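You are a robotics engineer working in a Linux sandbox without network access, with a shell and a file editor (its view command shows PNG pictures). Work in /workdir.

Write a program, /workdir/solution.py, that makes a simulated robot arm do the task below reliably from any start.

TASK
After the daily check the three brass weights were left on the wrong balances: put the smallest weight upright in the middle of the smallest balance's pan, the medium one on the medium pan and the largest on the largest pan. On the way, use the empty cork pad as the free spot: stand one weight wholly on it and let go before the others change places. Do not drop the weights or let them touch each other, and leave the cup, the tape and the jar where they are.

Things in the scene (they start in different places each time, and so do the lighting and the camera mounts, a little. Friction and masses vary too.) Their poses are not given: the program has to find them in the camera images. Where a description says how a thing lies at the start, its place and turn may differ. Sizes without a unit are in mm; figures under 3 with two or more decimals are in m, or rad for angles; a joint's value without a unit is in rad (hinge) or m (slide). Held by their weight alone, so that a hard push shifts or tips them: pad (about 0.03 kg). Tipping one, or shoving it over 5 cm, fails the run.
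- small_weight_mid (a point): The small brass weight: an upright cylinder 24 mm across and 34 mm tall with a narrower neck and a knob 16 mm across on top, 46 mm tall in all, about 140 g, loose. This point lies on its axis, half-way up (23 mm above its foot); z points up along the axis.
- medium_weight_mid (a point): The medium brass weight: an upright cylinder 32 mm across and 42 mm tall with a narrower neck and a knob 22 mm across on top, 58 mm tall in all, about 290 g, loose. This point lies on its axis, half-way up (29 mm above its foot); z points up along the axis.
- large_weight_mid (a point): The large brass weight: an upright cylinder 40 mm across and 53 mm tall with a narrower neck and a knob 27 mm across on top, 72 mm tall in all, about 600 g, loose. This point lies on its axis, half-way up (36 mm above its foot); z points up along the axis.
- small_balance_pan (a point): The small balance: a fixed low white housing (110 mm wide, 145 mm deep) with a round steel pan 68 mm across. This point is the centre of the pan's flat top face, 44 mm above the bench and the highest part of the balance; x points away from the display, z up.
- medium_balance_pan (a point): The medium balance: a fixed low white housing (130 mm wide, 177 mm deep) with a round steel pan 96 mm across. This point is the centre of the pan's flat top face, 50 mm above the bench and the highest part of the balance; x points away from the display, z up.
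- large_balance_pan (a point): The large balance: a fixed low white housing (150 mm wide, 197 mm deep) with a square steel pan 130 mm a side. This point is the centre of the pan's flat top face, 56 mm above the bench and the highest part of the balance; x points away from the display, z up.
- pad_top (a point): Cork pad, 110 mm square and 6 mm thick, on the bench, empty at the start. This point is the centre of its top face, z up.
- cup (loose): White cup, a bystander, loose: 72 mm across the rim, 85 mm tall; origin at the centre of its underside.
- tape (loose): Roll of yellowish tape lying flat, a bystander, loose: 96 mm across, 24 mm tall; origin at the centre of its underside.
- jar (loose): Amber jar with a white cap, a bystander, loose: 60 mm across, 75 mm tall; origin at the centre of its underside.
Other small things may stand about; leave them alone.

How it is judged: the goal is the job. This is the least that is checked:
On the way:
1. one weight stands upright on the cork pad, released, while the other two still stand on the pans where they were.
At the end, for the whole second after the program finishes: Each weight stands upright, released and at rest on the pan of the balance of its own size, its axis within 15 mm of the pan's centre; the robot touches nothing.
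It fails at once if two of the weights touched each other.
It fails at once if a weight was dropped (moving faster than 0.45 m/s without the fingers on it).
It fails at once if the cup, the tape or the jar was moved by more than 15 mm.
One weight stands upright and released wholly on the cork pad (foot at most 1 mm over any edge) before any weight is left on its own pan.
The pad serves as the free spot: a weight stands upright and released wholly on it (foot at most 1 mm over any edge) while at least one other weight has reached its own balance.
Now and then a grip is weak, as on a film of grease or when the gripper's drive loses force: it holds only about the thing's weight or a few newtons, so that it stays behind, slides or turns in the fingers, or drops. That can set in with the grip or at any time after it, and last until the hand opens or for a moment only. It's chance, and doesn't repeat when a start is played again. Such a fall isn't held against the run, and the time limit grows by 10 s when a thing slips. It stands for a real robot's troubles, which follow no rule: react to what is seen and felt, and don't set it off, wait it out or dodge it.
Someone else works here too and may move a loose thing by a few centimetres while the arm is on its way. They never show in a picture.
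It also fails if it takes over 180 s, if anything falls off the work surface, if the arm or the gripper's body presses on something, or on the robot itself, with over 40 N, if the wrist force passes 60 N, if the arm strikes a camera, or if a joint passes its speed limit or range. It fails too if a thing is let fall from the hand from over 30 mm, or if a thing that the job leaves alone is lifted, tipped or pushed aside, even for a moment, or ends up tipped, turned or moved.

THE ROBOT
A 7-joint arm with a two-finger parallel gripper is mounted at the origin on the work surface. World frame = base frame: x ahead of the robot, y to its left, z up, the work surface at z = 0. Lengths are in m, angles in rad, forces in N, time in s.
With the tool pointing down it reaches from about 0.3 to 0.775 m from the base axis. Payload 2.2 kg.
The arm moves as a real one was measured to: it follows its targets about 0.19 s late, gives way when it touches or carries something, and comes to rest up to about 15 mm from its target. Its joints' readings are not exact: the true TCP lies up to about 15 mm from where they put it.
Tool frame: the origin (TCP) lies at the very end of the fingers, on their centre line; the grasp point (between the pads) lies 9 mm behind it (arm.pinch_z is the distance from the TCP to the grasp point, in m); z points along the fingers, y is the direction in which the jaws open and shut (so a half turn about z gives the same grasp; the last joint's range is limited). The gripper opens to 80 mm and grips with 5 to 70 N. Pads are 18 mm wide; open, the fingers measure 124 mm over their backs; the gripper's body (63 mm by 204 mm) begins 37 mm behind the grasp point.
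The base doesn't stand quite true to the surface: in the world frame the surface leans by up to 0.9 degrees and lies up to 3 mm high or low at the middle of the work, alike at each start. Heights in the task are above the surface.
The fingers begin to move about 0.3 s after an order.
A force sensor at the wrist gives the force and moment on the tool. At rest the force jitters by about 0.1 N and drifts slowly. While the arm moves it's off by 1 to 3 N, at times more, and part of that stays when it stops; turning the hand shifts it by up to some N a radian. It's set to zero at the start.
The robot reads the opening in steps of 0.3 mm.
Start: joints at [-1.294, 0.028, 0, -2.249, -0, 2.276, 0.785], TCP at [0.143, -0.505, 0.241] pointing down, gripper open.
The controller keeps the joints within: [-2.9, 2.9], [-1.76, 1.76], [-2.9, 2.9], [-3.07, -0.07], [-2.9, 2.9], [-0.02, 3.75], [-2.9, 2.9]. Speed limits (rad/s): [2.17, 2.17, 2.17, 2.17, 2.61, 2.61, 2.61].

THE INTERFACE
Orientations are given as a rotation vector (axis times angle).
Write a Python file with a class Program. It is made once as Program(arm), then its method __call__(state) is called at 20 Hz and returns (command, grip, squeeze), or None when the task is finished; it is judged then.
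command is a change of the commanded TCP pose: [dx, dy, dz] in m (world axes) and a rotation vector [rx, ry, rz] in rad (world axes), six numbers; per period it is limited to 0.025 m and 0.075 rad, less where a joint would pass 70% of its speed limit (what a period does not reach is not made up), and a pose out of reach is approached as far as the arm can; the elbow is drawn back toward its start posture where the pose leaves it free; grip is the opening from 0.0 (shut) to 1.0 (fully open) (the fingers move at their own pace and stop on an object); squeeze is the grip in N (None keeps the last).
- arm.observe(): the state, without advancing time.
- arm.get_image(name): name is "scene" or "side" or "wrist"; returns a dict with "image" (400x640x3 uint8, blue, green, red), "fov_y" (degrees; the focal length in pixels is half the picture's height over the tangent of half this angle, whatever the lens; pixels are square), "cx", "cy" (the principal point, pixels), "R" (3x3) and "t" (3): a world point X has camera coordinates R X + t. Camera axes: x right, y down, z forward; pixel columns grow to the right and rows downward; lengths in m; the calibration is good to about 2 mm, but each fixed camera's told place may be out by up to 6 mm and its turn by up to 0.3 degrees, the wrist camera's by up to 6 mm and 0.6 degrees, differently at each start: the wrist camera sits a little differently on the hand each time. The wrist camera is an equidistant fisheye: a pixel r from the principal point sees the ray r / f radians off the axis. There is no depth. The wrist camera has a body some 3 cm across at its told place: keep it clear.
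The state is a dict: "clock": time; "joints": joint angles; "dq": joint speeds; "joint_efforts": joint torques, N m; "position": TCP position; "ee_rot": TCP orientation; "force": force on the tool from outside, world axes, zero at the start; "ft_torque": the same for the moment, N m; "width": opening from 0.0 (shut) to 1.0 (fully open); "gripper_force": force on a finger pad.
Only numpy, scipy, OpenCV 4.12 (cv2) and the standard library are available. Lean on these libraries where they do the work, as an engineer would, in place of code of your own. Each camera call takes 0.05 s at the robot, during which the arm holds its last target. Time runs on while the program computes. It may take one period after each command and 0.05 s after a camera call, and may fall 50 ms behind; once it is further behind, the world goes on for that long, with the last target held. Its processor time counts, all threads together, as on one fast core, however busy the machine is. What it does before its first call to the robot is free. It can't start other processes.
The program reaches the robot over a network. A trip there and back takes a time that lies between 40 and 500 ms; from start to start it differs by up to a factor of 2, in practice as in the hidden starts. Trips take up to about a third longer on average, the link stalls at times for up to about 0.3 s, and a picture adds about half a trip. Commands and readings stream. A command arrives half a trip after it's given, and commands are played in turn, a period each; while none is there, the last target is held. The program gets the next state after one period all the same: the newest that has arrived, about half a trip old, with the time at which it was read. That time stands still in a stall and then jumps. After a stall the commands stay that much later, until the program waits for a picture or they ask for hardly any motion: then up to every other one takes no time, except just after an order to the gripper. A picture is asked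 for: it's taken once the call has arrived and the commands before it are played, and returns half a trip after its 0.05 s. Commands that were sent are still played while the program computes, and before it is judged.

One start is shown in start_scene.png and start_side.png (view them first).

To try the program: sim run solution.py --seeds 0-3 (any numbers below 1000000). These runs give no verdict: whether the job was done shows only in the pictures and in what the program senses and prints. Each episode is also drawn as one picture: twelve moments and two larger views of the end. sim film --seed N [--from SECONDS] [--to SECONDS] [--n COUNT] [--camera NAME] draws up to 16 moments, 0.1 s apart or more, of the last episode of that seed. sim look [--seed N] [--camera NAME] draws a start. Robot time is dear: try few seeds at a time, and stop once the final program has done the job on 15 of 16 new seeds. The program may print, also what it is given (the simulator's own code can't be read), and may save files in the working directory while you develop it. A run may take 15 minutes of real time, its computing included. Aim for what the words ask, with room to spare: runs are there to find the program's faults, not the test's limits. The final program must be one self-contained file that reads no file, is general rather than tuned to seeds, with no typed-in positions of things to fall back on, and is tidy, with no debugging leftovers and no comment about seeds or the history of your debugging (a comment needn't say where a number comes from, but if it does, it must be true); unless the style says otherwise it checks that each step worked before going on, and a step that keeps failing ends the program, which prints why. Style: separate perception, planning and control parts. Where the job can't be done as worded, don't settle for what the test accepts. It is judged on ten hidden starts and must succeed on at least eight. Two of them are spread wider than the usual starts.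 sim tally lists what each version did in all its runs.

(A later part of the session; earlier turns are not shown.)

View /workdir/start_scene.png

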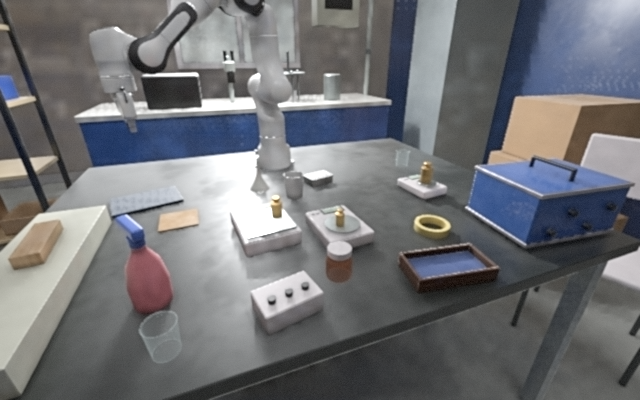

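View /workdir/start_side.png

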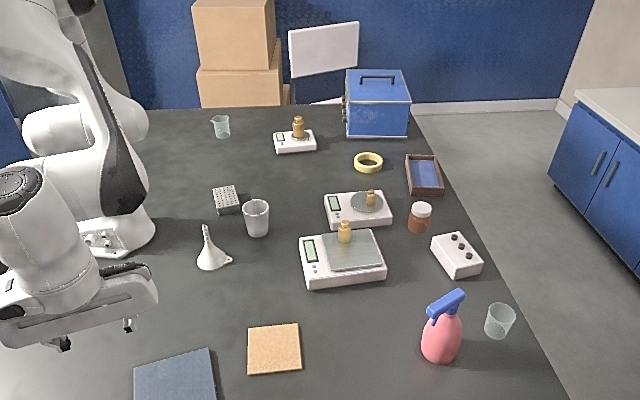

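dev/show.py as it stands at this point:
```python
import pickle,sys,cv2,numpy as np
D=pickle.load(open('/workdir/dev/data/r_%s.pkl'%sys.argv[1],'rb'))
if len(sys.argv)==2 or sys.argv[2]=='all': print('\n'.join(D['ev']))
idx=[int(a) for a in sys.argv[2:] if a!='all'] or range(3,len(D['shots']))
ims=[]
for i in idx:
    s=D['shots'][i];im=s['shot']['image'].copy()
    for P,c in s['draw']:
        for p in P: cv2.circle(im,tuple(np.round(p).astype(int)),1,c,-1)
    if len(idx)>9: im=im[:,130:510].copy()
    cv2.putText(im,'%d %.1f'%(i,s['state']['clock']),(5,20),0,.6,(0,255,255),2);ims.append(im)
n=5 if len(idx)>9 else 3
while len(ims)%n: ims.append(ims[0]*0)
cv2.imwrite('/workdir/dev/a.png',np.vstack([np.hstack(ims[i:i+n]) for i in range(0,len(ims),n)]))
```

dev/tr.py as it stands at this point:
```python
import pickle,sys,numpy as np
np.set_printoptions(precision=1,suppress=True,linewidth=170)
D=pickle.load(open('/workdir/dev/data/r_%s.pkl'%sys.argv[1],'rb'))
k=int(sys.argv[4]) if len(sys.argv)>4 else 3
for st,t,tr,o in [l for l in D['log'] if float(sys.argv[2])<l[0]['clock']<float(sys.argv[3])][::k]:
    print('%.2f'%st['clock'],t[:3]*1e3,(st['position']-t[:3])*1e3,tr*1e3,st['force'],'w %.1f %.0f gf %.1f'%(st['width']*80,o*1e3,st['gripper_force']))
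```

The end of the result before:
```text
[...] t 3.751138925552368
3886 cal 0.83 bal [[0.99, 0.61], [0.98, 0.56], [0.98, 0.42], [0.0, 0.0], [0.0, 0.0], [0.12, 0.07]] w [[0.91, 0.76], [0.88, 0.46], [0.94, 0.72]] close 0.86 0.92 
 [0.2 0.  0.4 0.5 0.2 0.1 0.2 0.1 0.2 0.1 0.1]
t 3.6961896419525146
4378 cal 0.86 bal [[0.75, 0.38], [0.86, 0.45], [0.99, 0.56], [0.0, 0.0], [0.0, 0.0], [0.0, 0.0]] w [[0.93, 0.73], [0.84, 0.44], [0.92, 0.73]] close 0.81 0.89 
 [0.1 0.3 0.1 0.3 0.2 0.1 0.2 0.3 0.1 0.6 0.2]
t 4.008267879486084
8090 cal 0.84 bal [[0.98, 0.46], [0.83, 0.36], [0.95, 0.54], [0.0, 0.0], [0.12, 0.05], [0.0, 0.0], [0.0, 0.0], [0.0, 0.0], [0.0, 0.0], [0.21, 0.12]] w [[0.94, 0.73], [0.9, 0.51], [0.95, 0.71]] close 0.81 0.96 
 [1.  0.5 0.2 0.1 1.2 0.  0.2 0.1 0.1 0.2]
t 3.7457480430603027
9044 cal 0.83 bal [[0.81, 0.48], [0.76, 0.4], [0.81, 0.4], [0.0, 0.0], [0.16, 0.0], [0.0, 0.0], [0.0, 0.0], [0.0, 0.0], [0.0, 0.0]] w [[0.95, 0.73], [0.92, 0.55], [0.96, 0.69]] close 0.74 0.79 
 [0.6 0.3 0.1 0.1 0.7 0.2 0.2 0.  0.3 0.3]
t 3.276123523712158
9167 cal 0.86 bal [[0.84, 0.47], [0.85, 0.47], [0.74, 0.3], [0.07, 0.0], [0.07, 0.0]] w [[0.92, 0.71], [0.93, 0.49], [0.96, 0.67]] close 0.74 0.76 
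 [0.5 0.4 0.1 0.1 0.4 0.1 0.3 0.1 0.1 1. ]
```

```bash
cd /workdir; cat > dev/src/drop.py <<'E'

# ---------------- development harness: fake a lost grip once ----------------
_follow = Hand.follow
_n = [0]
def follow(self, waypoints, pace, until=None):
    j = _J[0]
    if pace is CARRY and j.in_hand is not None and len(waypoints) > 5:
        _n[0] += 1
        if _n[0] == WHICH:
            k = int(len(waypoints) * FRAC); w = self.watch
            yield from _follow(self, waypoints[:k], pace)
            self.watch = None
            if TILT:
                yield from self.move(self.target[:3] + [0, 0, 0.03], NEAR, yaw=self.target[3] + SPIN, pitch=TILT)
                yield from self.move_z(float(j.scene.surface_z(self.target[:3])) + 0.045, NEAR)
            yield from self.settle(0.004)
            _ev('DROP'); self.opening = 0.07
            yield from self.wait(1.2)
            z = self.target[2]
            if TILT:
                yield from self.move_z(z + 0.07, NEAR)
                yield from self.move(self.target[:3], NEAR, pitch=0.0)
            self.opening = 0.0
            yield from self.wait(1.0)
            j.scene.weights[[n for n in WEIGHTS if flat_distance(j.scene.weights[n].p, self.target) < 0.05][0]].p[2] += 0.0
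            self.watch = w
            return (yield from _follow(self, waypoints[k:], pace))
    return (yield from _follow(self, waypoints, pace, until))
Hand.follow = follow
E
mk(){ cat dev/dbg.py > dev/$1.py; echo "WHICH,FRAC,TILT,SPIN=$2" >> dev/$1.py; cat dev/src/drop.py >> dev/$1.py; }
mk dropA 2,0.5,0,0; mk dropB 2,0.5,-0.75,1.0
sim run dev/dropA.py --seeds 5; sim run dev/dropB.py --seeds 1
```

```text
seed 5: ran (171.03 s, 6.68 s of it while the program computed)
  peaks (forces smoothed over 0.04 s; joint_speed as a share of its limit): {'wrist_N': 22.4, 'joint_speed': 0.56}
  printed:
    [ 27.6 s] the large weight stands 1.6 mm from the centre of the pad
    [ 35.6 s] small weight: it slipped out of the fingers
    [ 50.5 s] small weight: it slipped out of the fingers
    [ 71.2 s] the medium weight stands 2.5 mm from the centre of its pan
    [ 71.2 s] small weight: it lies on its side
    [ 88.4 s] small weight: it lies on its side
    [120.1 s] small weight: it does not stand where it was seen
    [121.8 s] small weight: it lies on its side
    [137.7 s] small weight: it lies on its side
    [167.9 s] small weight: it does not stand where it was seen
    [169.4 s] giving up: the small weight was not seen in its place after 4 tries
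    tag 2729 delay 0.37 mount [-2.5 -0.5 -4.9]
seed 5 drawn, picture: /workdir/pics/film_12_5.png
1 run
seed 1: ran (77.41 s, 3.5 s of it while the program computed)
  peaks (forces smoothed over 0.04 s; joint_speed as a share of its limit): {'wrist_N': 41.59, 'joint_speed': 0.44}
  printed:
    [ 30.5 s] the large weight stands 1.0 mm from the centre of the pad
    [ 52.0 s] small weight: it slipped out of the fingers
    [ 72.7 s] the medium weight stands 3.3 mm from the centre of its pan
    [ 72.7 s] small weight: it lies on its side
    [ 72.7 s] small weight: it lies where the fingers cannot get at it
    [ 74.8 s] small weight: it lies on its side
    [ 74.8 s] small weight: it lies where the fingers cannot get at it
    [ 75.3 s] small weight: it lies on its side
    [ 75.3 s] small weight: it lies where the fingers cannot get at it
    [ 75.9 s] giving up: the small weight was not seen in its place after 4 tries
    tag 0920 delay 0.38 mount [ 3.6  5.  -0.9]
seed 1 drawn, picture: /workdir/pics/film_13_1.png
1 run
```

```bash
cd /workdir; python3 dev/show.py 0920 all 15 16 17 18 19 20 | tail -32; cp dev/a.png dev/b.png;  python3 dev/show.py 2729 all $(seq 15 39) | grep -v transit | tail -n +14;  python3 dev/tr.py 0920 42 50 6
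```

View /workdir/dev/a.png

View /workdir/dev/b.png

```text
 45.73 DROP
 51.99 *** small weight: it slipped out of the fingers
 53.38 transit 0.167
 55.58 #17 weight small [571.9 -87.6  16.2] 0.91 False tool [ 14.2  -6.4 195.4]
 55.58 yaw 2.33 [np.float64(0.058), np.float64(0.053)]
 55.58 transit 0.143
 58.61    bal large [476.9 -59.9   2.7] 0.92
 58.61 #18 weight medium [452.2 -63.5  57.9] 0.87 True tool [ 6.   0.8 84.5]
 60.09    bal large [477.2 -59.7   2.9] 0.89
 60.09 #19 weight medium [452.4 -63.6  58.1] 0.88 True tool [ 1.2 -2.8 83.5]
 62.58 #20 weight medium [452.8 -61.5  57.8] 0.98 True tool [ 1.4  1.9 22.4]
 63.53 carry z 0.11 25
 64.75 #21 held [ 1.7  0.  21.4] [ 0.8 -0.4 23.7] [ -0.1   0.1 -57. ]
 67.75    bal medium [671.5 155.5   5. ] 0.85
 67.75 #22 held [ 1.7  0.  21.4] [ 0.9 -0.4 23.4] [  0.   -0.1 -57. ]
 71.80 transit 0.138
 72.65    bal medium [671.9 153.6   5.2] 0.9
 72.65 #23 weight medium [674.9 153.   54.5] 0.87 True tool [-3.  -2.9 91.1]
 72.65 *** the medium weight stands 3.3 mm from the centre of its pan
 72.65 *** small weight: it lies on its side
 72.65 *** small weight: it lies where the fingers cannot get at it
 72.83 transit 0.137
 74.78 #24 weight small [570.4 -86.3  15. ] 0.86 False tool [ -0.4   5.  195.5]
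 74.78 *** small weight: it lies on its side
 74.78 *** small weight: it lies where the fingers cannot get at it
 74.96 transit 0.084
 75.35 #25 weight small [570.2 -85.8  15. ] 0.82 False tool [ -0.6   2.  194.9]
 75.35 *** small weight: it lies on its side
 75.35 *** small weight: it lies where the fingers cannot get at it
 75.53 transit 0.084
 75.88 #26 weight small [572.9 -86.6  15. ] 0.88 False tool [ -3.8   2.4 194.9]
 75.88 *** giving up: the small weight was not seen in its place after 4 tries
 27.57 yaw 1.45 [np.float64(0.057), np.float64(0.1)]
 30.61    bal medium [ 662.5 -250.2    3.1] 0.82
 30.61 #13 weight small [ 652.8 -265.6   52.6] 0.82 True tool [ 3.6  7.5 67.7]
 31.51    bal medium [ 662.6 -250.5    3.4] 0.84
 31.51 #14 weight small [ 652.7 -265.7   52.9] 0.82 True tool [-1.2 -0.9 71. ]
 33.20 #15 weight small [ 653.1 -264.2   52.4] 0.97 True tool [ 1.6  0.4 14. ]
 34.23 carry z 0.098 72
 35.56 *** small weight: it slipped out of the fingers
 38.68    bal medium [ 661.5 -254.1    3.5] 0.89
 38.68 #16 weight small [ 655.  -273.1   53.3] 0.78 True tool [ -7.6  -2.7 158.8]
 38.68 yaw 1.6 [np.float64(0.066), np.float64(0.1)]
 40.08    bal medium [ 662.2 -250.8    2.8] 0.87
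 40.08 #17 weight small [ 656.5 -269.8   52.3] 0.82 True tool [ 3.9  2.1 70.9]
 42.69 #18 weight small [ 657.3 -268.3   51.9] 0.97 True tool [ 1.6  1.8 14.4]
 43.71 carry z 0.096 72
 44.83 #19 held [ 2.1  0.  13.4] [ 1.4 -0.  15.1] [ -0.2  -0.1 -57. ]
 47.92 DROP
 50.48 *** small weight: it slipped out of the fingers
 53.43 #20 weight small [466.7  56.5  17.1] 0.96 False tool [-22.1 -28.  189.1]
 53.43 yaw 1.29 [np.float64(0.059), np.float64(0.058)]
 57.78    bal large [ 475.1 -448.9    1.9] 0.89
 57.78 #21 weight medium [ 456.2 -444.4   57.4] 0.86 True tool [  8.8 -12.2  88.9]
 58.77    bal large [ 475.5 -448.7    2. ] 0.78
 58.77 #22 weight medium [ 456.9 -444.8   57.3] 0.87 True tool [-2.7  4.6 84.3]
 61.33 #23 weight medium [ 458.5 -443.1   57. ] 0.98 True tool [ 2.5  0.3 22.2]
 62.27 carry z 0.109 21
 63.40 #24 held [ 2.6  0.  21.3] [ 1.3 -0.1 24.6] [  0.   -0.1 -57. ]
 66.25    bal medium [ 662.6 -249.6    2.2] 0.79
 66.25 #25 held [ 2.6  0.  21.3] [ 1.4 -0.2 24. ] [ -0.    0.1 -57. ]
 71.22    bal medium [ 662.7 -251.7    4. ] 0.82
 71.22 #26 weight medium [ 664.9 -253.    53.4] 0.85 True tool [-1.5 -1.4 93.9]
 71.22 *** the medium weight stands 2.5 mm from the centre of its pan
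 71.22 *** small weight: it lies on its side
 74.30 #27 weight small [466.3  61.8  16.8] 0.96 False tool [25.2 -3.1 88.3]
 88.38 #28 weight small [454.9  64.5  17.3] 0.96 False tool [ -8.3  -2.  189.4]
 88.38 *** small weight: it lies on its side
 93.12 #29 weight small [452.4  69.5  17.1] 0.9 False tool [-20.3  -4.8  86.4]
117.47    pad None 0.0
117.47 #30 weight small [460.8  70.7  17.3] 0.96 False tool [-25.2  -9.9 195.2]
117.47 yaw 0.7 [np.float64(0.059), np.float64(0.1)]
120.13 #31 weight small [459.4  76.9  16.9] 0.97 False tool [ 5.1 -6.7 73.9]
120.13 *** small weight: it does not stand where it was seen
121.76 #32 weight small [460.3  71.6  17.3] 0.97 False tool [ -8.9   4.2 188.5]
121.76 *** small weight: it lies on its side
123.71 #33 weight small [459.5  76.6  16.9] 0.96 False tool [24.3 -1.3 87.1]
137.72 #34 weight small [448.4  87.2  17.3] 0.96 False tool [-12.3   9.2 189.7]
137.72 *** small weight: it lies on its side
141.94    pad [533.4 219.3   4.7] 0.88
141.94 #35 weight small [444.6  90.1  16.4] 0.92 False tool [-18.6  -1.9  91.5]
165.85    pad [535.4 212.9   5.6] 1.0
165.85 #36 weight small [453.   79.1  17.3] 0.97 False tool [-19.8  -0.1 195.9]
165.85 yaw 0.7 [np.float64(0.058), np.float64(0.1)]
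167.92 #37 weight small [451.9  85.1  17. ] 0.95 False tool [ 6.1 -3.6 70.6]
167.92 *** small weight: it does not stand where it was seen
169.43    pad None 0.0
169.43 #38 weight small [452.5  80.1  17.3] 0.97 False tool [ -9.7   3.8 190.7]
169.43 *** giving up: the small weight was not seen in its place after 4 tries
42.03 [ 576.6 -100.   126.8] [ 1.6  4.6 -4.9] [  5.4  -3.2   6.1 -42.2  37.8  53.2] [-0.1  2.1 -1.9] w 22.9 0 gf 44.8
42.34 [ 576.6 -100.   130.8] [ 5.6  1.9 -4.7] [  3.7  -4.7   6.1 -49.3  39.7  53.6] [-0.2  2.  -1.6] w 22.9 0 gf 44.8
42.64 [ 576.6 -100.   129.5] [ 8.9 -1.7  0.9] [ -0.2  -4.7   6.1 -50.7  37.1  53.6] [-0.6  1.8 -2. ] w 22.9 0 gf 44.8
42.93 [ 576.6 -100.   109.7] [ 6.  -3.2 20.8] [ -3.8  -3.4   6.1 -42.2  19.9  47.2] [-1.   2.  -2.5] w 22.9 0 gf 44.8
43.23 [ 576.6 -100.    86.2] [ 2.3 -4.5 40.5] [ -5.7  -1.3   5.2 -22.8   0.6  28.4] [-1.   2.  -1.9] w 22.9 0 gf 44.8
43.53 [ 576.6 -100.    62.8] [-4.6 -2.4 47.3] [ -4.7   0.2   1.2  -5.8 -16.8  10.4] [-1.8  2.1 -1.8] w 22.9 0 gf 44.8
43.84 [ 576.6 -100.    49.3] [-7.6 -0.5 34.7] [ -1.6   0.9  -2.8   2.7 -25.3  -1.3] [-0.7  2.4 -2.1] w 22.9 0 gf 44.8
44.14 [ 576.6 -100.    49.2] [-9.   0.5 15.7] [  2.4   0.8  -6.7   4.  -26.3  -6.6] [-3.3  2.2  5.2] w 22.9 0 gf 46.9
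44.44 [ 576.6 -100.    49.2] [-8.8  0.4 15.6] [  6.5   0.6 -10.7   7.4 -23.7  -9.2] [-7.7  4.2 11.5] w 22.9 0 gf 47.9
44.74 [ 576.6 -100.    49.2] [-8.7  0.2 15.5] [ 10.5   0.4 -14.8  11.4 -20.1  -8.5] [-11.3   4.8  15.4] w 22.9 0 gf 48.3
45.04 [ 576.6 -100.    49.2] [-8.7 -0.1 15.4] [ 14.5   0.4 -18.8  14.2 -14.9  -1.9] [-14.4   5.3  19.4] w 23.1 0 gf 48.5
45.33 [ 576.6 -100.    49.2] [-8.5 -0.2 15.1] [ 18.6   0.5 -22.8  15.4 -11.2   8.1] [-17.5   5.9  22.3] w 23.1 0 gf 48.5
45.63 [ 576.6 -100.    49.2] [-8.3 -0.1 14.7] [ 22.6   0.6 -25.   16.4 -13.   17.8] [-19.9   6.5  24.9] w 23.1 0 gf 48.3
45.93 [ 576.6 -100.    49.2] [-8.  -0.  14.4] [ 25.    0.7 -25.   18.2 -20.3  25.5] [-22.8   7.2  28.1] w 23.1 70 gf 48.1
46.23 [ 576.6 -100.    49.2] [-7.8  0.1 14.2] [ 25.    0.6 -25.   21.3 -30.7  31.3] [-25.5   8.   30.9] w 23.1 70 gf 48.0
46.54 [ 576.6 -100.    49.2] [ 1.2 -0.3 14.6] [ 24.9   0.7 -25.   27.1 -40.2  35.4] [-17.1   6.9  27.9] w 42.2 70 gf 14.2
46.83 [ 576.6 -100.    49.2] [14.5 -0.2 14.9] [ 21.5   0.8 -25.   37.  -43.4  33.4] [-15.9   8.4  32.7] w 68.6 70 gf 16.9
47.14 [ 576.6 -100.    55.5] [15.4  0.   8.4] [ 17.4   0.8 -25.   48.6 -44.4  26.4] [-17.7   8.3  34.2] w 70.1 70 gf 17.4
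47.43 [ 576.6 -100.    78.3] [ 15.3  -0.1 -14.5] [ 13.4   0.8 -25.   59.6 -45.4  19.5] [-17.5   8.5  37. ] w 70.1 70 gf 18.7
47.74 [ 576.6 -100.   101.7] [ 15.   -0.3 -37.4] [  9.4   0.9 -24.8  67.6 -45.4  13.9] [-14.4   7.6  29.3] w 70.1 70 gf 14.9
48.04 [ 576.6 -100.   118.6] [ 14.5  -0.5 -53.1] [  5.3   1.1 -21.   65.9 -39.4  10. ] [-8.5  5.  14.9] w 70.1 70 gf 7.6
48.34 [ 576.6 -100.   119.2] [ 15.4  -0.6 -52.2] [  1.3   1.4 -16.9  54.8 -25.7   7.6] [-0.6  1.5 -0.4] w 69.9 70 gf 0.0
48.64 [ 576.6 -100.   119.2] [ 18.3  -0.1 -46. ] [ -2.7   1.6 -12.9  53.2  -6.4   5. ] [-0.8  1.6 -0.7] w 69.9 70 gf 0.0
48.93 [ 576.6 -100.   119.2] [ 14.3   0.3 -42.3] [-6.7  1.4 -8.9 53.2  9.7  3.1] [-0.6  2.1 -0.8] w 69.9 70 gf 0.0
49.24 [ 576.6 -100.   119.2] [ 10.2  -1.9 -38. ] [-10.8   1.7  -4.8  56.7  13.    4. ] [-0.3  1.9 -0.6] w 69.9 70 gf 0.0
49.53 [ 576.6 -100.   119.2] [  6.1  -2.7 -34.1] [-14.4   3.   -0.8  60.    8.7   6.7] [-0.1  1.8 -0.2] w 69.9 70 gf 0.0
49.83 [ 576.6 -100.   119.2] [  1.8  -1.4 -30.7] [-16.2   4.    3.2  60.5  -0.4   8.9] [-0.6  1.6 -0.3] w 69.9 70 gf 0.0
Traceback (most recent call last):
  File "/workdir/dev/show.py", line 7, in <module>
    s=D['shots'][i];im=s['shot']['image'].copy()
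      ~~~~~~~~~~^^^
IndexError: list index out of range
```

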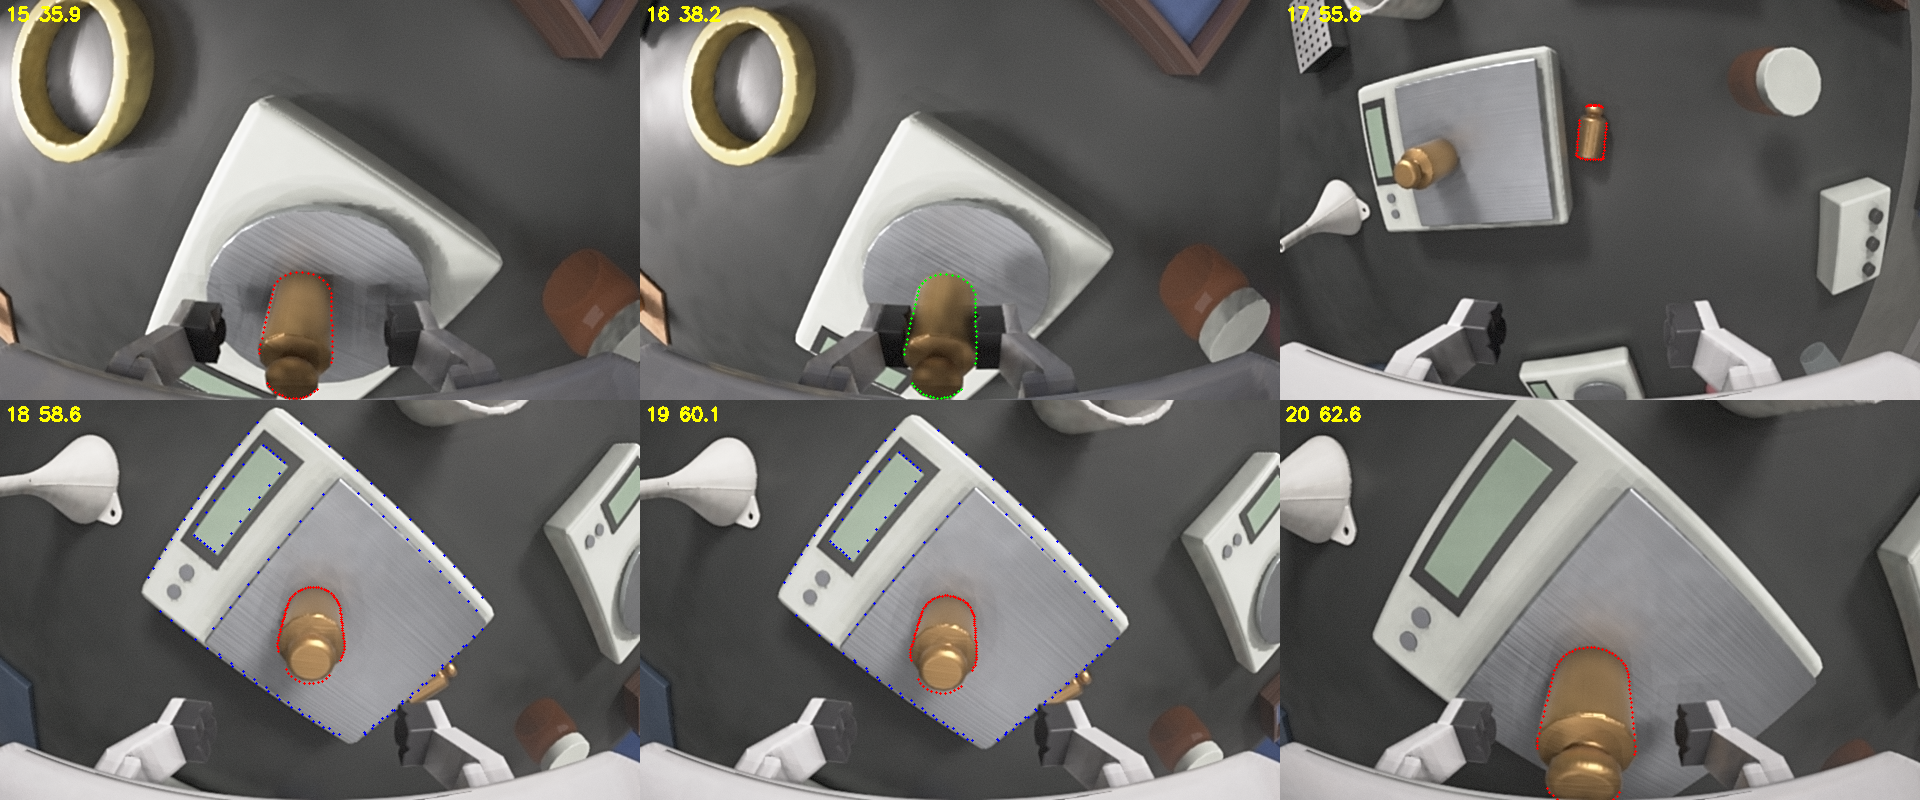

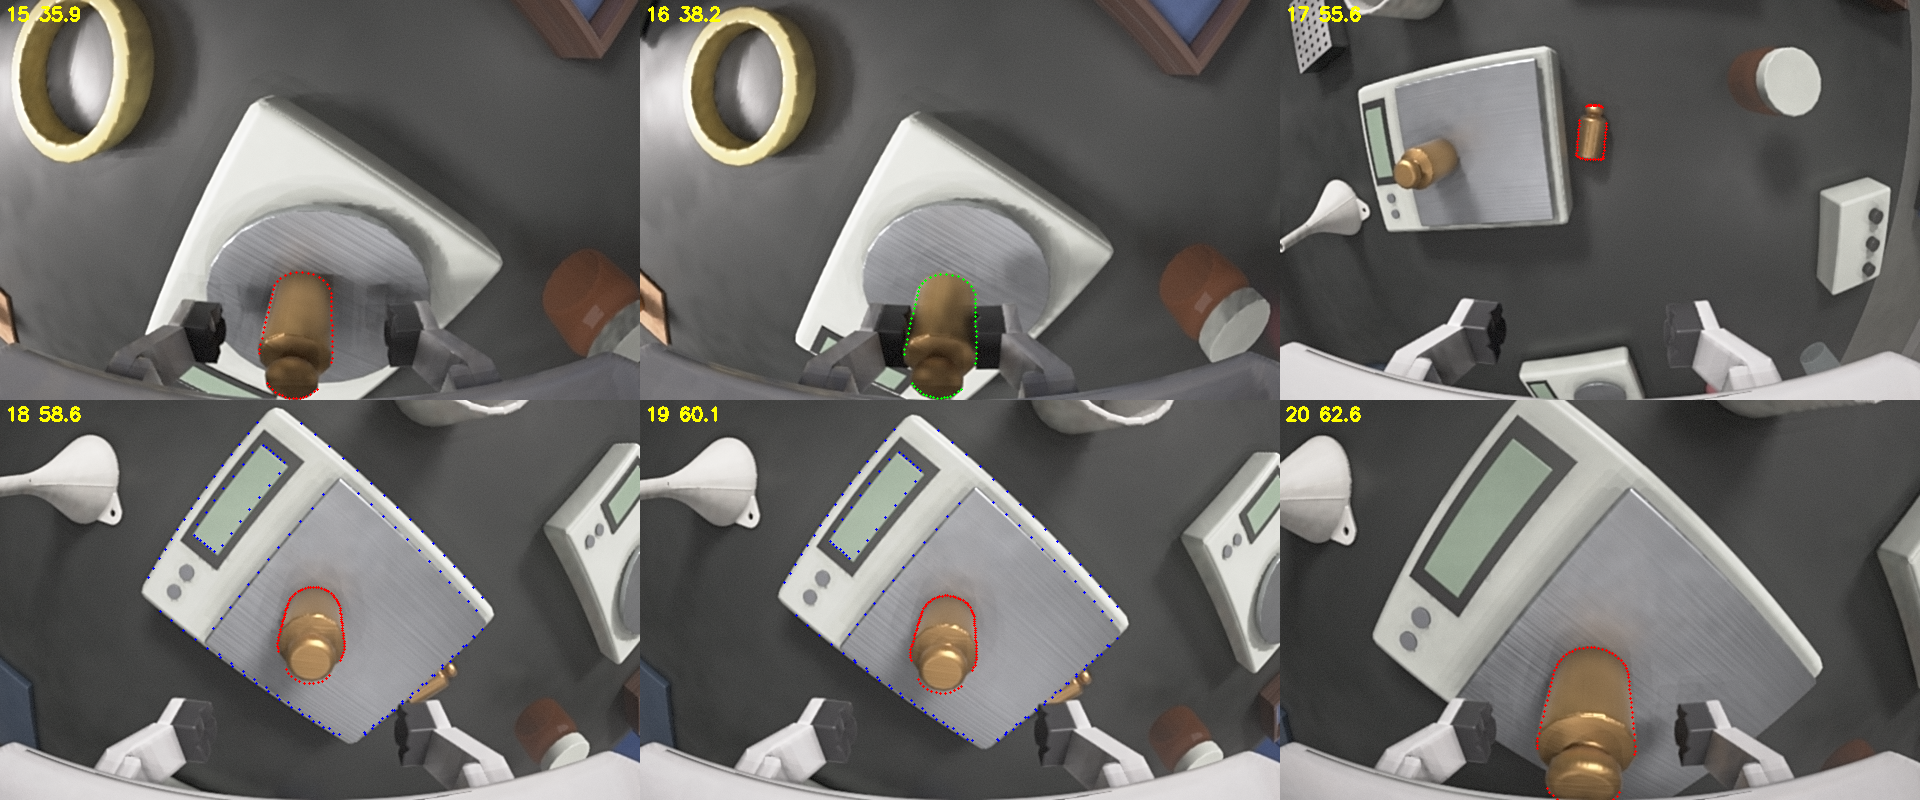

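```bash
cd /workdir; python3 dev/tr.py 2729 33.6 36.2 2; python3 dev/tr.py 2729 93 116 8; sim film --seed 5 --from 97 --to 115 --n 16 --camera side; sim film --seed 5 --from 96 --to 114 --n 16 --camera wrist
```

```text
33.62 [ 652.7 -265.7   65.9] [ 1.1 -0.8  1.4] [  5.1  -5.   -1.8 -18.9  -4.4   3.7] [ 0.4 -1.1 -0.3] w 60.1 0 gf 0.0
33.72 [ 652.7 -265.7   65.9] [ 1.1 -0.8  1.4] [  5.1  -5.   -1.8 -18.9  -4.4   3.7] [ 0.6 -1.2  0.1] w 55.3 0 gf 0.0
33.82 [ 652.7 -265.7   65.9] [ 1.1 -0.8  1.4] [  5.1  -5.   -1.8 -18.9  -4.4   3.7] [ 0.5 -1.3 -0.2] w 46.0 0 gf 0.0
33.92 [ 652.7 -265.7   65.9] [ 1.1 -0.8  1.4] [  5.1  -5.   -1.8 -18.9  -4.4   3.7] [ 0.5 -1.2 -0.3] w 36.2 0 gf 0.0
33.94 [ 652.7 -265.7   65.9] [ 1.1 -0.8  1.4] [  5.1  -5.   -1.8 -18.9  -4.4   3.7] [ 0.5 -1.2  0.1] w 33.7 0 gf 0.0
34.12 [ 652.7 -265.7   65.9] [ 1.2 -0.9  1.4] [  5.1  -5.   -1.8 -18.9  -4.4   3.7] [ 0.1 -0.9  0. ] w 22.9 0 gf 45.0
34.23 [ 652.7 -265.7   66. ] [ 1.2 -0.9  1.3] [  5.1  -5.    2.  -18.9  -4.4   3.7] [ 0.7 -1.2 -0.3] w 23.1 0 gf 25.3
34.32 [ 652.7 -265.7   67.4] [ 1.2 -0.9 -0.1] [  4.9  -4.8   1.8 -19.2  -4.6   3.1] [ 0.3 -1.2  0.1] w 23.6 0 gf 6.0
34.42 [ 652.7 -265.7   71.8] [ 1.2 -1.  -4.5] [  4.7  -4.7   1.8 -19.5  -4.7   2.5] [ 0.  -1.  -0.5] w 23.6 0 gf 5.8
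34.52 [ 652.7 -265.7   78.5] [  1.5  -1.1 -10.8] [  4.5  -4.5   1.8 -19.8  -4.8   1.9] [ 0.2 -1.1 -0.5] w 23.6 0 gf 5.8
34.62 [ 652.7 -265.7   85.7] [  2.2  -1.5 -17.2] [  4.2  -4.3   1.8 -20.   -4.6   1.4] [ 0.1 -1.1 -0.5] w 23.4 0 gf 5.8
34.73 [ 652.7 -265.7   92.3] [  3.4  -1.9 -22.4] [  3.7  -4.    1.8 -20.   -4.1   0.8] [ 0.  -1.  -0.9] w 23.4 0 gf 5.8
34.82 [ 652.7 -265.7   96.7] [  4.7  -2.4 -23.7] [  3.   -3.7   1.8 -19.7  -2.8   0.2] [ 0.2 -1.5 -0.8] w 23.4 0 gf 5.8
34.92 [ 652.7 -265.7   98.1] [  6.7  -3.  -19.4] [  2.   -3.2   1.8 -19.   -0.5  -0.4] [ 0.2 -1.3 -1. ] w 23.4 0 gf 5.8
35.02 [ 652.7 -265.7   98.2] [  8.9  -3.7 -12. ] [  0.6  -2.6   1.8 -17.7   3.2  -1.1] [ 0.3 -1.2 -0.8] w 22.6 0 gf 5.7
35.12 [ 652.7 -265.7   98.2] [ 9.9 -4.  -5. ] [ -0.7  -2.    1.8 -16.1   7.6  -1.8] [ 0.3 -1.2 -0.2] w 15.1 0 gf 5.8
35.21 [ 652.7 -265.7   98.2] [ 9.9 -3.9 -1.6] [ -2.1  -1.3   1.8 -14.6  11.9  -2.6] [-0.3 -1.3  1.5] w 14.3 0 gf 5.8
35.33 [ 652.7 -265.7   98.2] [ 9.7 -4.1  2.5] [ -3.4  -0.7   1.6 -13.   16.1  -3.3] [ 0.4 -1.4  0.9] w 4.5 0 gf 0.0
35.42 [ 652.7 -265.7   98.2] [ 8.5 -3.7  3. ] [ -4.7  -0.1   1.1 -11.6  19.8  -4. ] [ 0.6 -1.1  0.4] w 0.5 0 gf 0.0
35.52 [ 652.7 -265.7   98.2] [ 7.2 -2.9  1.7] [ -5.9   0.4   0.8 -10.5  22.7  -4.7] [ 0.7 -1.4  1. ] w 0.5 0 gf 0.2
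35.62 [ 652.7 -265.7   98.2] [ 6.6 -2.6  1.6] [-7.   0.9  0.5 -9.5 25.3 -5.5] [ 0.4 -1.4  2.4] w 0.5 0 gf 1.2
35.72 [ 652.7 -265.7   98.2] [ 6.3 -2.5  1.6] [-8.1  1.3  0.3 -8.6 27.6 -6.3] [ 0.7 -1.5  2.4] w 0.5 0 gf 1.2
35.82 [ 652.7 -265.7   98.2] [ 5.9 -2.3  1.7] [-9.   1.7 -0.  -7.7 29.8 -7.1] [ 0.9 -1.6  2.7] w 0.5 60 gf 1.3
35.92 [ 652.7 -265.7   98.2] [ 5.2 -2.   1.9] [-9.9  2.  -0.3 -7.  31.7 -7.8] [ 1.  -1.5  2.9] w 0.5 60 gf 1.4
36.02 [ 652.7 -265.7   98.2] [ 4.5 -1.7  2. ] [-10.7   2.3  -0.6  -6.3  33.3  -8.5] [ 1.3 -1.6  2.9] w 0.5 60 gf 1.5
36.12 [ 652.7 -265.7   98.2] [ 3.8 -1.4  2.2] [-11.3   2.5  -1.   -5.8  34.6  -9. ] [ 1.4 -1.5  3.2] w 0.5 60 gf 1.6
93.28 [468.7  58.8 104.8] [ 0.9 -1.3 -1.5] [  4.8   2.2  -3.8  -2.8 -12.2 -27.1] [-0.4 -0.4 -0.1] w 60.1 60 gf 0.0
93.69 [468.1  59.8 100.7] [ 2.3 -1.5  2. ] [  4.1   2.9  -3.5  -0.2 -12.2 -18.3] [-0.1 -0.7  0.1] w 60.1 60 gf 0.0
94.08 [467.4  61.   95.4] [ 0.4 -0.6  3.4] [  3.9   2.9  -3.5  -0.2 -12.2  -6.5] [-0.1 -0.9  0.6] w 60.1 60 gf 0.0
94.48 [466.8  62.2  90.2] [ 0.  -1.8  3.8] [  3.9   2.9  -3.5  -0.2 -12.2  -0.5] [ 0.4 -0.8  0.1] w 60.1 60 gf 0.0
94.89 [466.1  63.4  85.3] [-0.4 -1.7  3.4] [  4.1   3.   -3.5   0.2 -12.2   0.1] [ 0.2 -0.9 -0. ] w 60.1 60 gf 0.0
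95.29 [466.   63.5  84.6] [ 1.6 -1.3 -2.6] [  4.1   3.3  -3.2   4.1 -12.2   0.1] [-0.1 -1.2  0.2] w 60.1 60 gf 0.0
95.67 [466.   63.5  84.6] [ 3.   0.4 -4.4] [ 2.4  3.6 -0.5 19.5  0.1 -0.2] [ 0.2 -0.5  0.1] w 60.1 60 gf 0.0
96.09 [466.   63.5  83. ] [1.3 0.2 0.1] [ 1.2  3.2  1.1 29.  10.  -0.8] [ 0.4 -0.8 -0.3] w 60.1 60 gf 0.0
96.48 [466.   63.5  55.5] [-0.6 -0.1 25.7] [ 0.9  3.2  1.1 31.8 13.4 -1. ] [ 0.  -0.8  0.3] w 60.1 60 gf 0.0
96.88 [466.   63.5  24.5] [-4.4 -0.3 31.4] [ 3.1  3.4  1.1 30.1  3.8 -2.9] [ 0.5 -0.8  0. ] w 60.1 60 gf 0.0
97.29 [466.   63.5  14.6] [-1.7  0.4 10.3] [ 4.8  3.3  1.1 27.1 -7.  -4.1] [ 0.3 -0.1  0.8] w 60.1 60 gf 0.0
97.69 [466.   63.5  14.6] [0.8 1.1 4. ] [  5.1   2.9   0.2  24.  -12.8  -3.7] [ 0.  -0.7  0.2] w 60.1 60 gf 0.0
98.03 [466.   63.5  14.6] [2.1 1.2 4. ] [  4.3   2.3  -1.9  20.1 -15.3  -2.4] [-0.1 -0.6  0.2] w 60.1 60 gf 0.0
98.49 [466.   63.5  14.6] [2.6 1.3 2.6] [  3.3   1.8  -3.   17.1 -15.3  -0.9] [ 0.1 -0.6  0.1] w 60.1 60 gf 0.0
98.88 [466.   63.5  14.6] [2.6 1.4 1.9] [  1.8   1.   -4.4  11.8 -15.1   1.9] [ 0.4 -0.8  0.2] w 60.1 60 gf 0.0
99.29 [466.   63.5  14.6] [2.3 1.4 0.2] [  1.    0.5  -4.8   9.1 -15.    3.5] [ 0.5 -0.8  0.1] w 60.1 0 gf 0.0
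99.69 [466.   63.5  14.6] [ 2.1  1.5 -0.4] [  1.    0.5  -4.8   9.1 -15.    3.5] [ 0.4 -0.6  0.2] w 57.8 0 gf 0.0
100.08 [466.   63.5  14.6] [ 2.1  1.3 -0.5] [  1.    0.5  -4.8   9.1 -15.    3.5] [ 0.6 -0.9 -0.1] w 22.6 0 gf 45.0
100.48 [466.   63.5  24.6] [  2.1   1.4 -10.4] [  0.2   0.    2.1   5.2 -14.9   5.7] [ 0.2 -0.7 -0.6] w 22.6 0 gf 45.0
100.89 [466.   63.5  56. ] [  6.1   1.8 -34.5] [ -1.7  -1.    2.2  -1.3 -12.3   7.9] [ 0.4 -1.2 -1.6] w 22.6 0 gf 45.0
101.28 [466.   63.5  87.6] [  6.4   1.1 -34.8] [-6.  -1.9  2.2 -7.8 -0.2  5.7] [ 0.8 -0.7 -1.3] w 22.6 0 gf 45.0
101.68 [466.   63.5 119. ] [  2.6   0.6 -38.7] [ -7.7  -2.2   2.2 -11.7   6.    3. ] [ 0.4 -0.9 -1.4] w 22.6 0 gf 45.0
102.09 [466.   63.6 129. ] [  0.7   0.8 -20.2] [ -8.4  -2.6   3.9 -15.6   9.1   0.2] [ 0.5 -0.9 -1. ] w 22.6 0 gf 45.0
102.48 [466.6  67.1 129. ] [-0.7 -3.  -2.8] [ -8.6  -2.8   5.7 -17.4   9.1   0.1] [ 0.5 -0.7 -1.1] w 22.6 0 gf 45.0
102.89 [467.5  73.3 129. ] [ -3.9 -11.   -0.9] [ -7.6  -1.4   7.2 -17.2   7.2   0.1] [-0.2 -1.  -1.1] w 22.6 0 gf 45.0
103.27 [468.4  79.5 129. ] [-1.4 -5.9  0.5] [ -6.9  -0.9   7.  -10.3  -0.1   0.1] [-0.5 -0.5 -0.9] w 22.6 0 gf 45.0
103.68 [469.4  85.7 129. ] [ 0.8 -5.5 -0.4] [-7.1 -0.9  7.1 -7.9 -2.9  0.1] [-0.4 -0.4 -1.4] w 22.6 0 gf 45.0
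104.08 [470.   89.9 129. ] [ 0.1 -3.8 -0.1] [-7.4 -0.9  7.3 -7.9 -3.7  0.1] [-0.2 -1.2 -1.1] w 22.6 0 gf 45.0
104.48 [470.  90. 129.] [-2.5 -1.2  1.2] [-6.8 -0.9  7.  -2.2 -7.8  1.2] [-0.1 -1.7 -1.5] w 22.6 0 gf 45.0
104.89 [470.  90. 129.] [-2.2  0.5  1.8] [ -5.2  -0.6   5.9   9.5 -14.3   6.5] [ 0.4 -0.8 -1.1] w 22.6 0 gf 45.0
105.28 [470.  90. 129.] [-0.2  1.7 -0. ] [ -4.6  -1.9   5.5   9.8 -15.    6.9] [-0.7 -1.1 -1. ] w 22.6 0 gf 45.0
105.68 [470.  90. 129.] [-0.4 -0.6 -0.5] [ -4.5  -1.9   5.7   9.8 -15.8   4.9] [-0.3 -1.5 -1.4] w 22.6 0 gf 45.0
106.08 [470.  90. 129.] [ 0.2 -3.7 -0.4] [ -4.6  -0.5   5.9   9.8 -15.9   3.8] [-0.3 -1.5 -1.5] w 22.6 0 gf 45.0
106.47 [470.  90. 129.] [-4.5 -1.3 -0.1] [ -3.    1.1   6.3   9.8 -15.9   4.2] [ 0.1 -1.2 -1.8] w 22.6 0 gf 45.0
106.88 [470.  90. 129.] [-6.3  1.   4.8] [  0.4   1.    4.6   9.8 -15.9   1.5] [-0.  -2.  -1.9] w 22.6 0 gf 45.0
107.28 [470.   90.1 125.4] [-5.5 -0.1  7.1] [  4.3   0.5   1.8  11.4 -15.9  -2.7] [-0.2 -1.7 -2.4] w 22.6 0 gf 45.0
107.69 [470.4  91.   96.4] [-0.7 -1.3 31.5] [  5.8   0.8   1.1  21.7 -14.9  -4.8] [-0.  -1.7 -1.8] w 22.6 0 gf 45.0
108.08 [470.8  91.9  65.7] [-1.  -0.3 37.8] [  5.9   0.8   1.1  27.2 -12.4  -5.6] [-0.8 -1.6 -1.7] w 22.6 0 gf 45.0
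108.48 [470.9  92.3  52.2] [-0.5 -1.  20.3] [  6.1   0.8   1.1  25.2 -12.2  -7.3] [-0.2 -2.  -2.3] w 22.6 0 gf 45.0
108.89 [470.9  92.3  52.2] [1.  0.2 0.8] [  6.    0.9   0.8  20.3 -12.8  -8.8] [-0.3 -1.9 -2.6] w 22.6 0 gf 45.0
109.28 [470.9  92.3  36.3] [ 2.4  1.3 17.6] [  4.8   0.5   0.1   8.  -13.3 -11.6] [ 0.  -2.1 -2.2] w 22.6 0 gf 45.0
109.69 [470.9  92.3  30.2] [ 0.8  0.9 16.5] [  3.5  -0.3  -1.3  -3.9 -11.5 -13.6] [ 0.8 -1.7 23.7] w 22.6 0 gf 45.0
110.09 [470.9  92.3  30.2] [ 6.5  1.1 15.2] [  0.4  -0.9  -6.3  -7.9  -2.5 -12.7] [ 0.3 -1.5  7.5] w 22.6 0 gf 45.0
110.49 [470.9  92.3  30.2] [ 6.5  0.9 14.5] [ -3.5  -1.4 -11.3  -6.3   7.7 -10.4] [ 0.3 -1.1 10.7] w 22.6 0 gf 45.0
110.88 [470.9  92.3  30.2] [ 6.5  0.7 14.4] [ -7.4  -1.9 -16.3  -3.6  17.5  -7.1] [ 0.6 -0.7 14.2] w 22.6 0 gf 45.0
111.29 [470.9  92.3  30.2] [ 6.7  0.6 14.5] [-11.4  -2.3 -21.3  -1.8  27.1  -2.5] [ 1.  -0.6 17.5] w 22.6 0 gf 45.0
111.69 [470.9  92.3  44.7] [ 6.7  0.5 -0. ] [-12.9  -2.4   0.   -1.4  30.6  -0.5] [ 1.3 -0.8 21. ] w 22.6 60 gf 45.0
112.09 [470.9  92.3  44.7] [-2.5 -1.   0.2] [-12.9  -2.4   0.   -1.4  30.6  -0.5] [ 0.2 -1.5  2.7] w 28.7 60 gf 0.0
112.48 [470.9  92.3  47.2] [-3.3 -1.1 -2.3] [-12.4  -2.2  -0.   -1.1  29.8  -0.1] [ 0.4 -1.9  2.4] w 59.6 60 gf 0.0
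112.88 [470.9  92.3  91.7] [ -4.5  -1.2 -45.4] [-10.2  -1.5  -0.    0.1  25.7   0.9] [-0.6 -1.7 -1.8] w 60.1 60 gf 0.0
113.29 [470.9  92.3  97.2] [  1.5  -2.  -10.8] [-9.4 -0.5 -0.   3.9 18.8  1.9] [-0.1 -1.6 -0.2] w 60.1 60 gf 0.0
113.68 [470.9  92.3  97.2] [-3.  -2.1 -5.1] [-8.8  0.9  1.9  4.2 18.7  4.6] [-0.5 -2.2 -0.7] w 60.1 60 gf 0.0
114.08 [470.9  92.3  97.2] [-2.7 -0.3 -3.8] [-6.8  1.8  4.8  4.2 18.7  2. ] [-0.1 -1.8 -1.2] w 60.1 60 gf 0.0
114.49 [470.9  92.3  97.2] [-0.   3.1  0.8] [-6.2  0.6  5.3  4.2 18.7 -3.6] [ 0.2 -1.9 -0.4] w 60.1 60 gf 0.0
114.88 [470.9  92.3  97.2] [-0.1  2.   1. ] [-6.2 -1.1  4.7  4.2 18.7 -8.5] [-0.2 -2.1 -0.5] w 60.1 60 gf 0.0
115.28 [470.9  92.3  97.2] [-0.6 -0.1  0.6] [ -6.   -1.5   4.3   4.2  18.7 -11.3] [ 0.3 -1.5  0.1] w 60.1 60 gf 0.0
115.69 [470.9  92.3  97.2] [-1.3 -1.4 -0.1] [ -5.5  -0.9   4.1   4.2  18.7 -11.8] [ 0.1 -1.4 -0.2] w 60.1 60 gf 0.0
picture: /workdir/pics/part_0_5.png
picture: /workdir/pics/part_1_5.png
```

View /workdir/pics/part_0_5.png

View /workdir/pics/part_1_5.png

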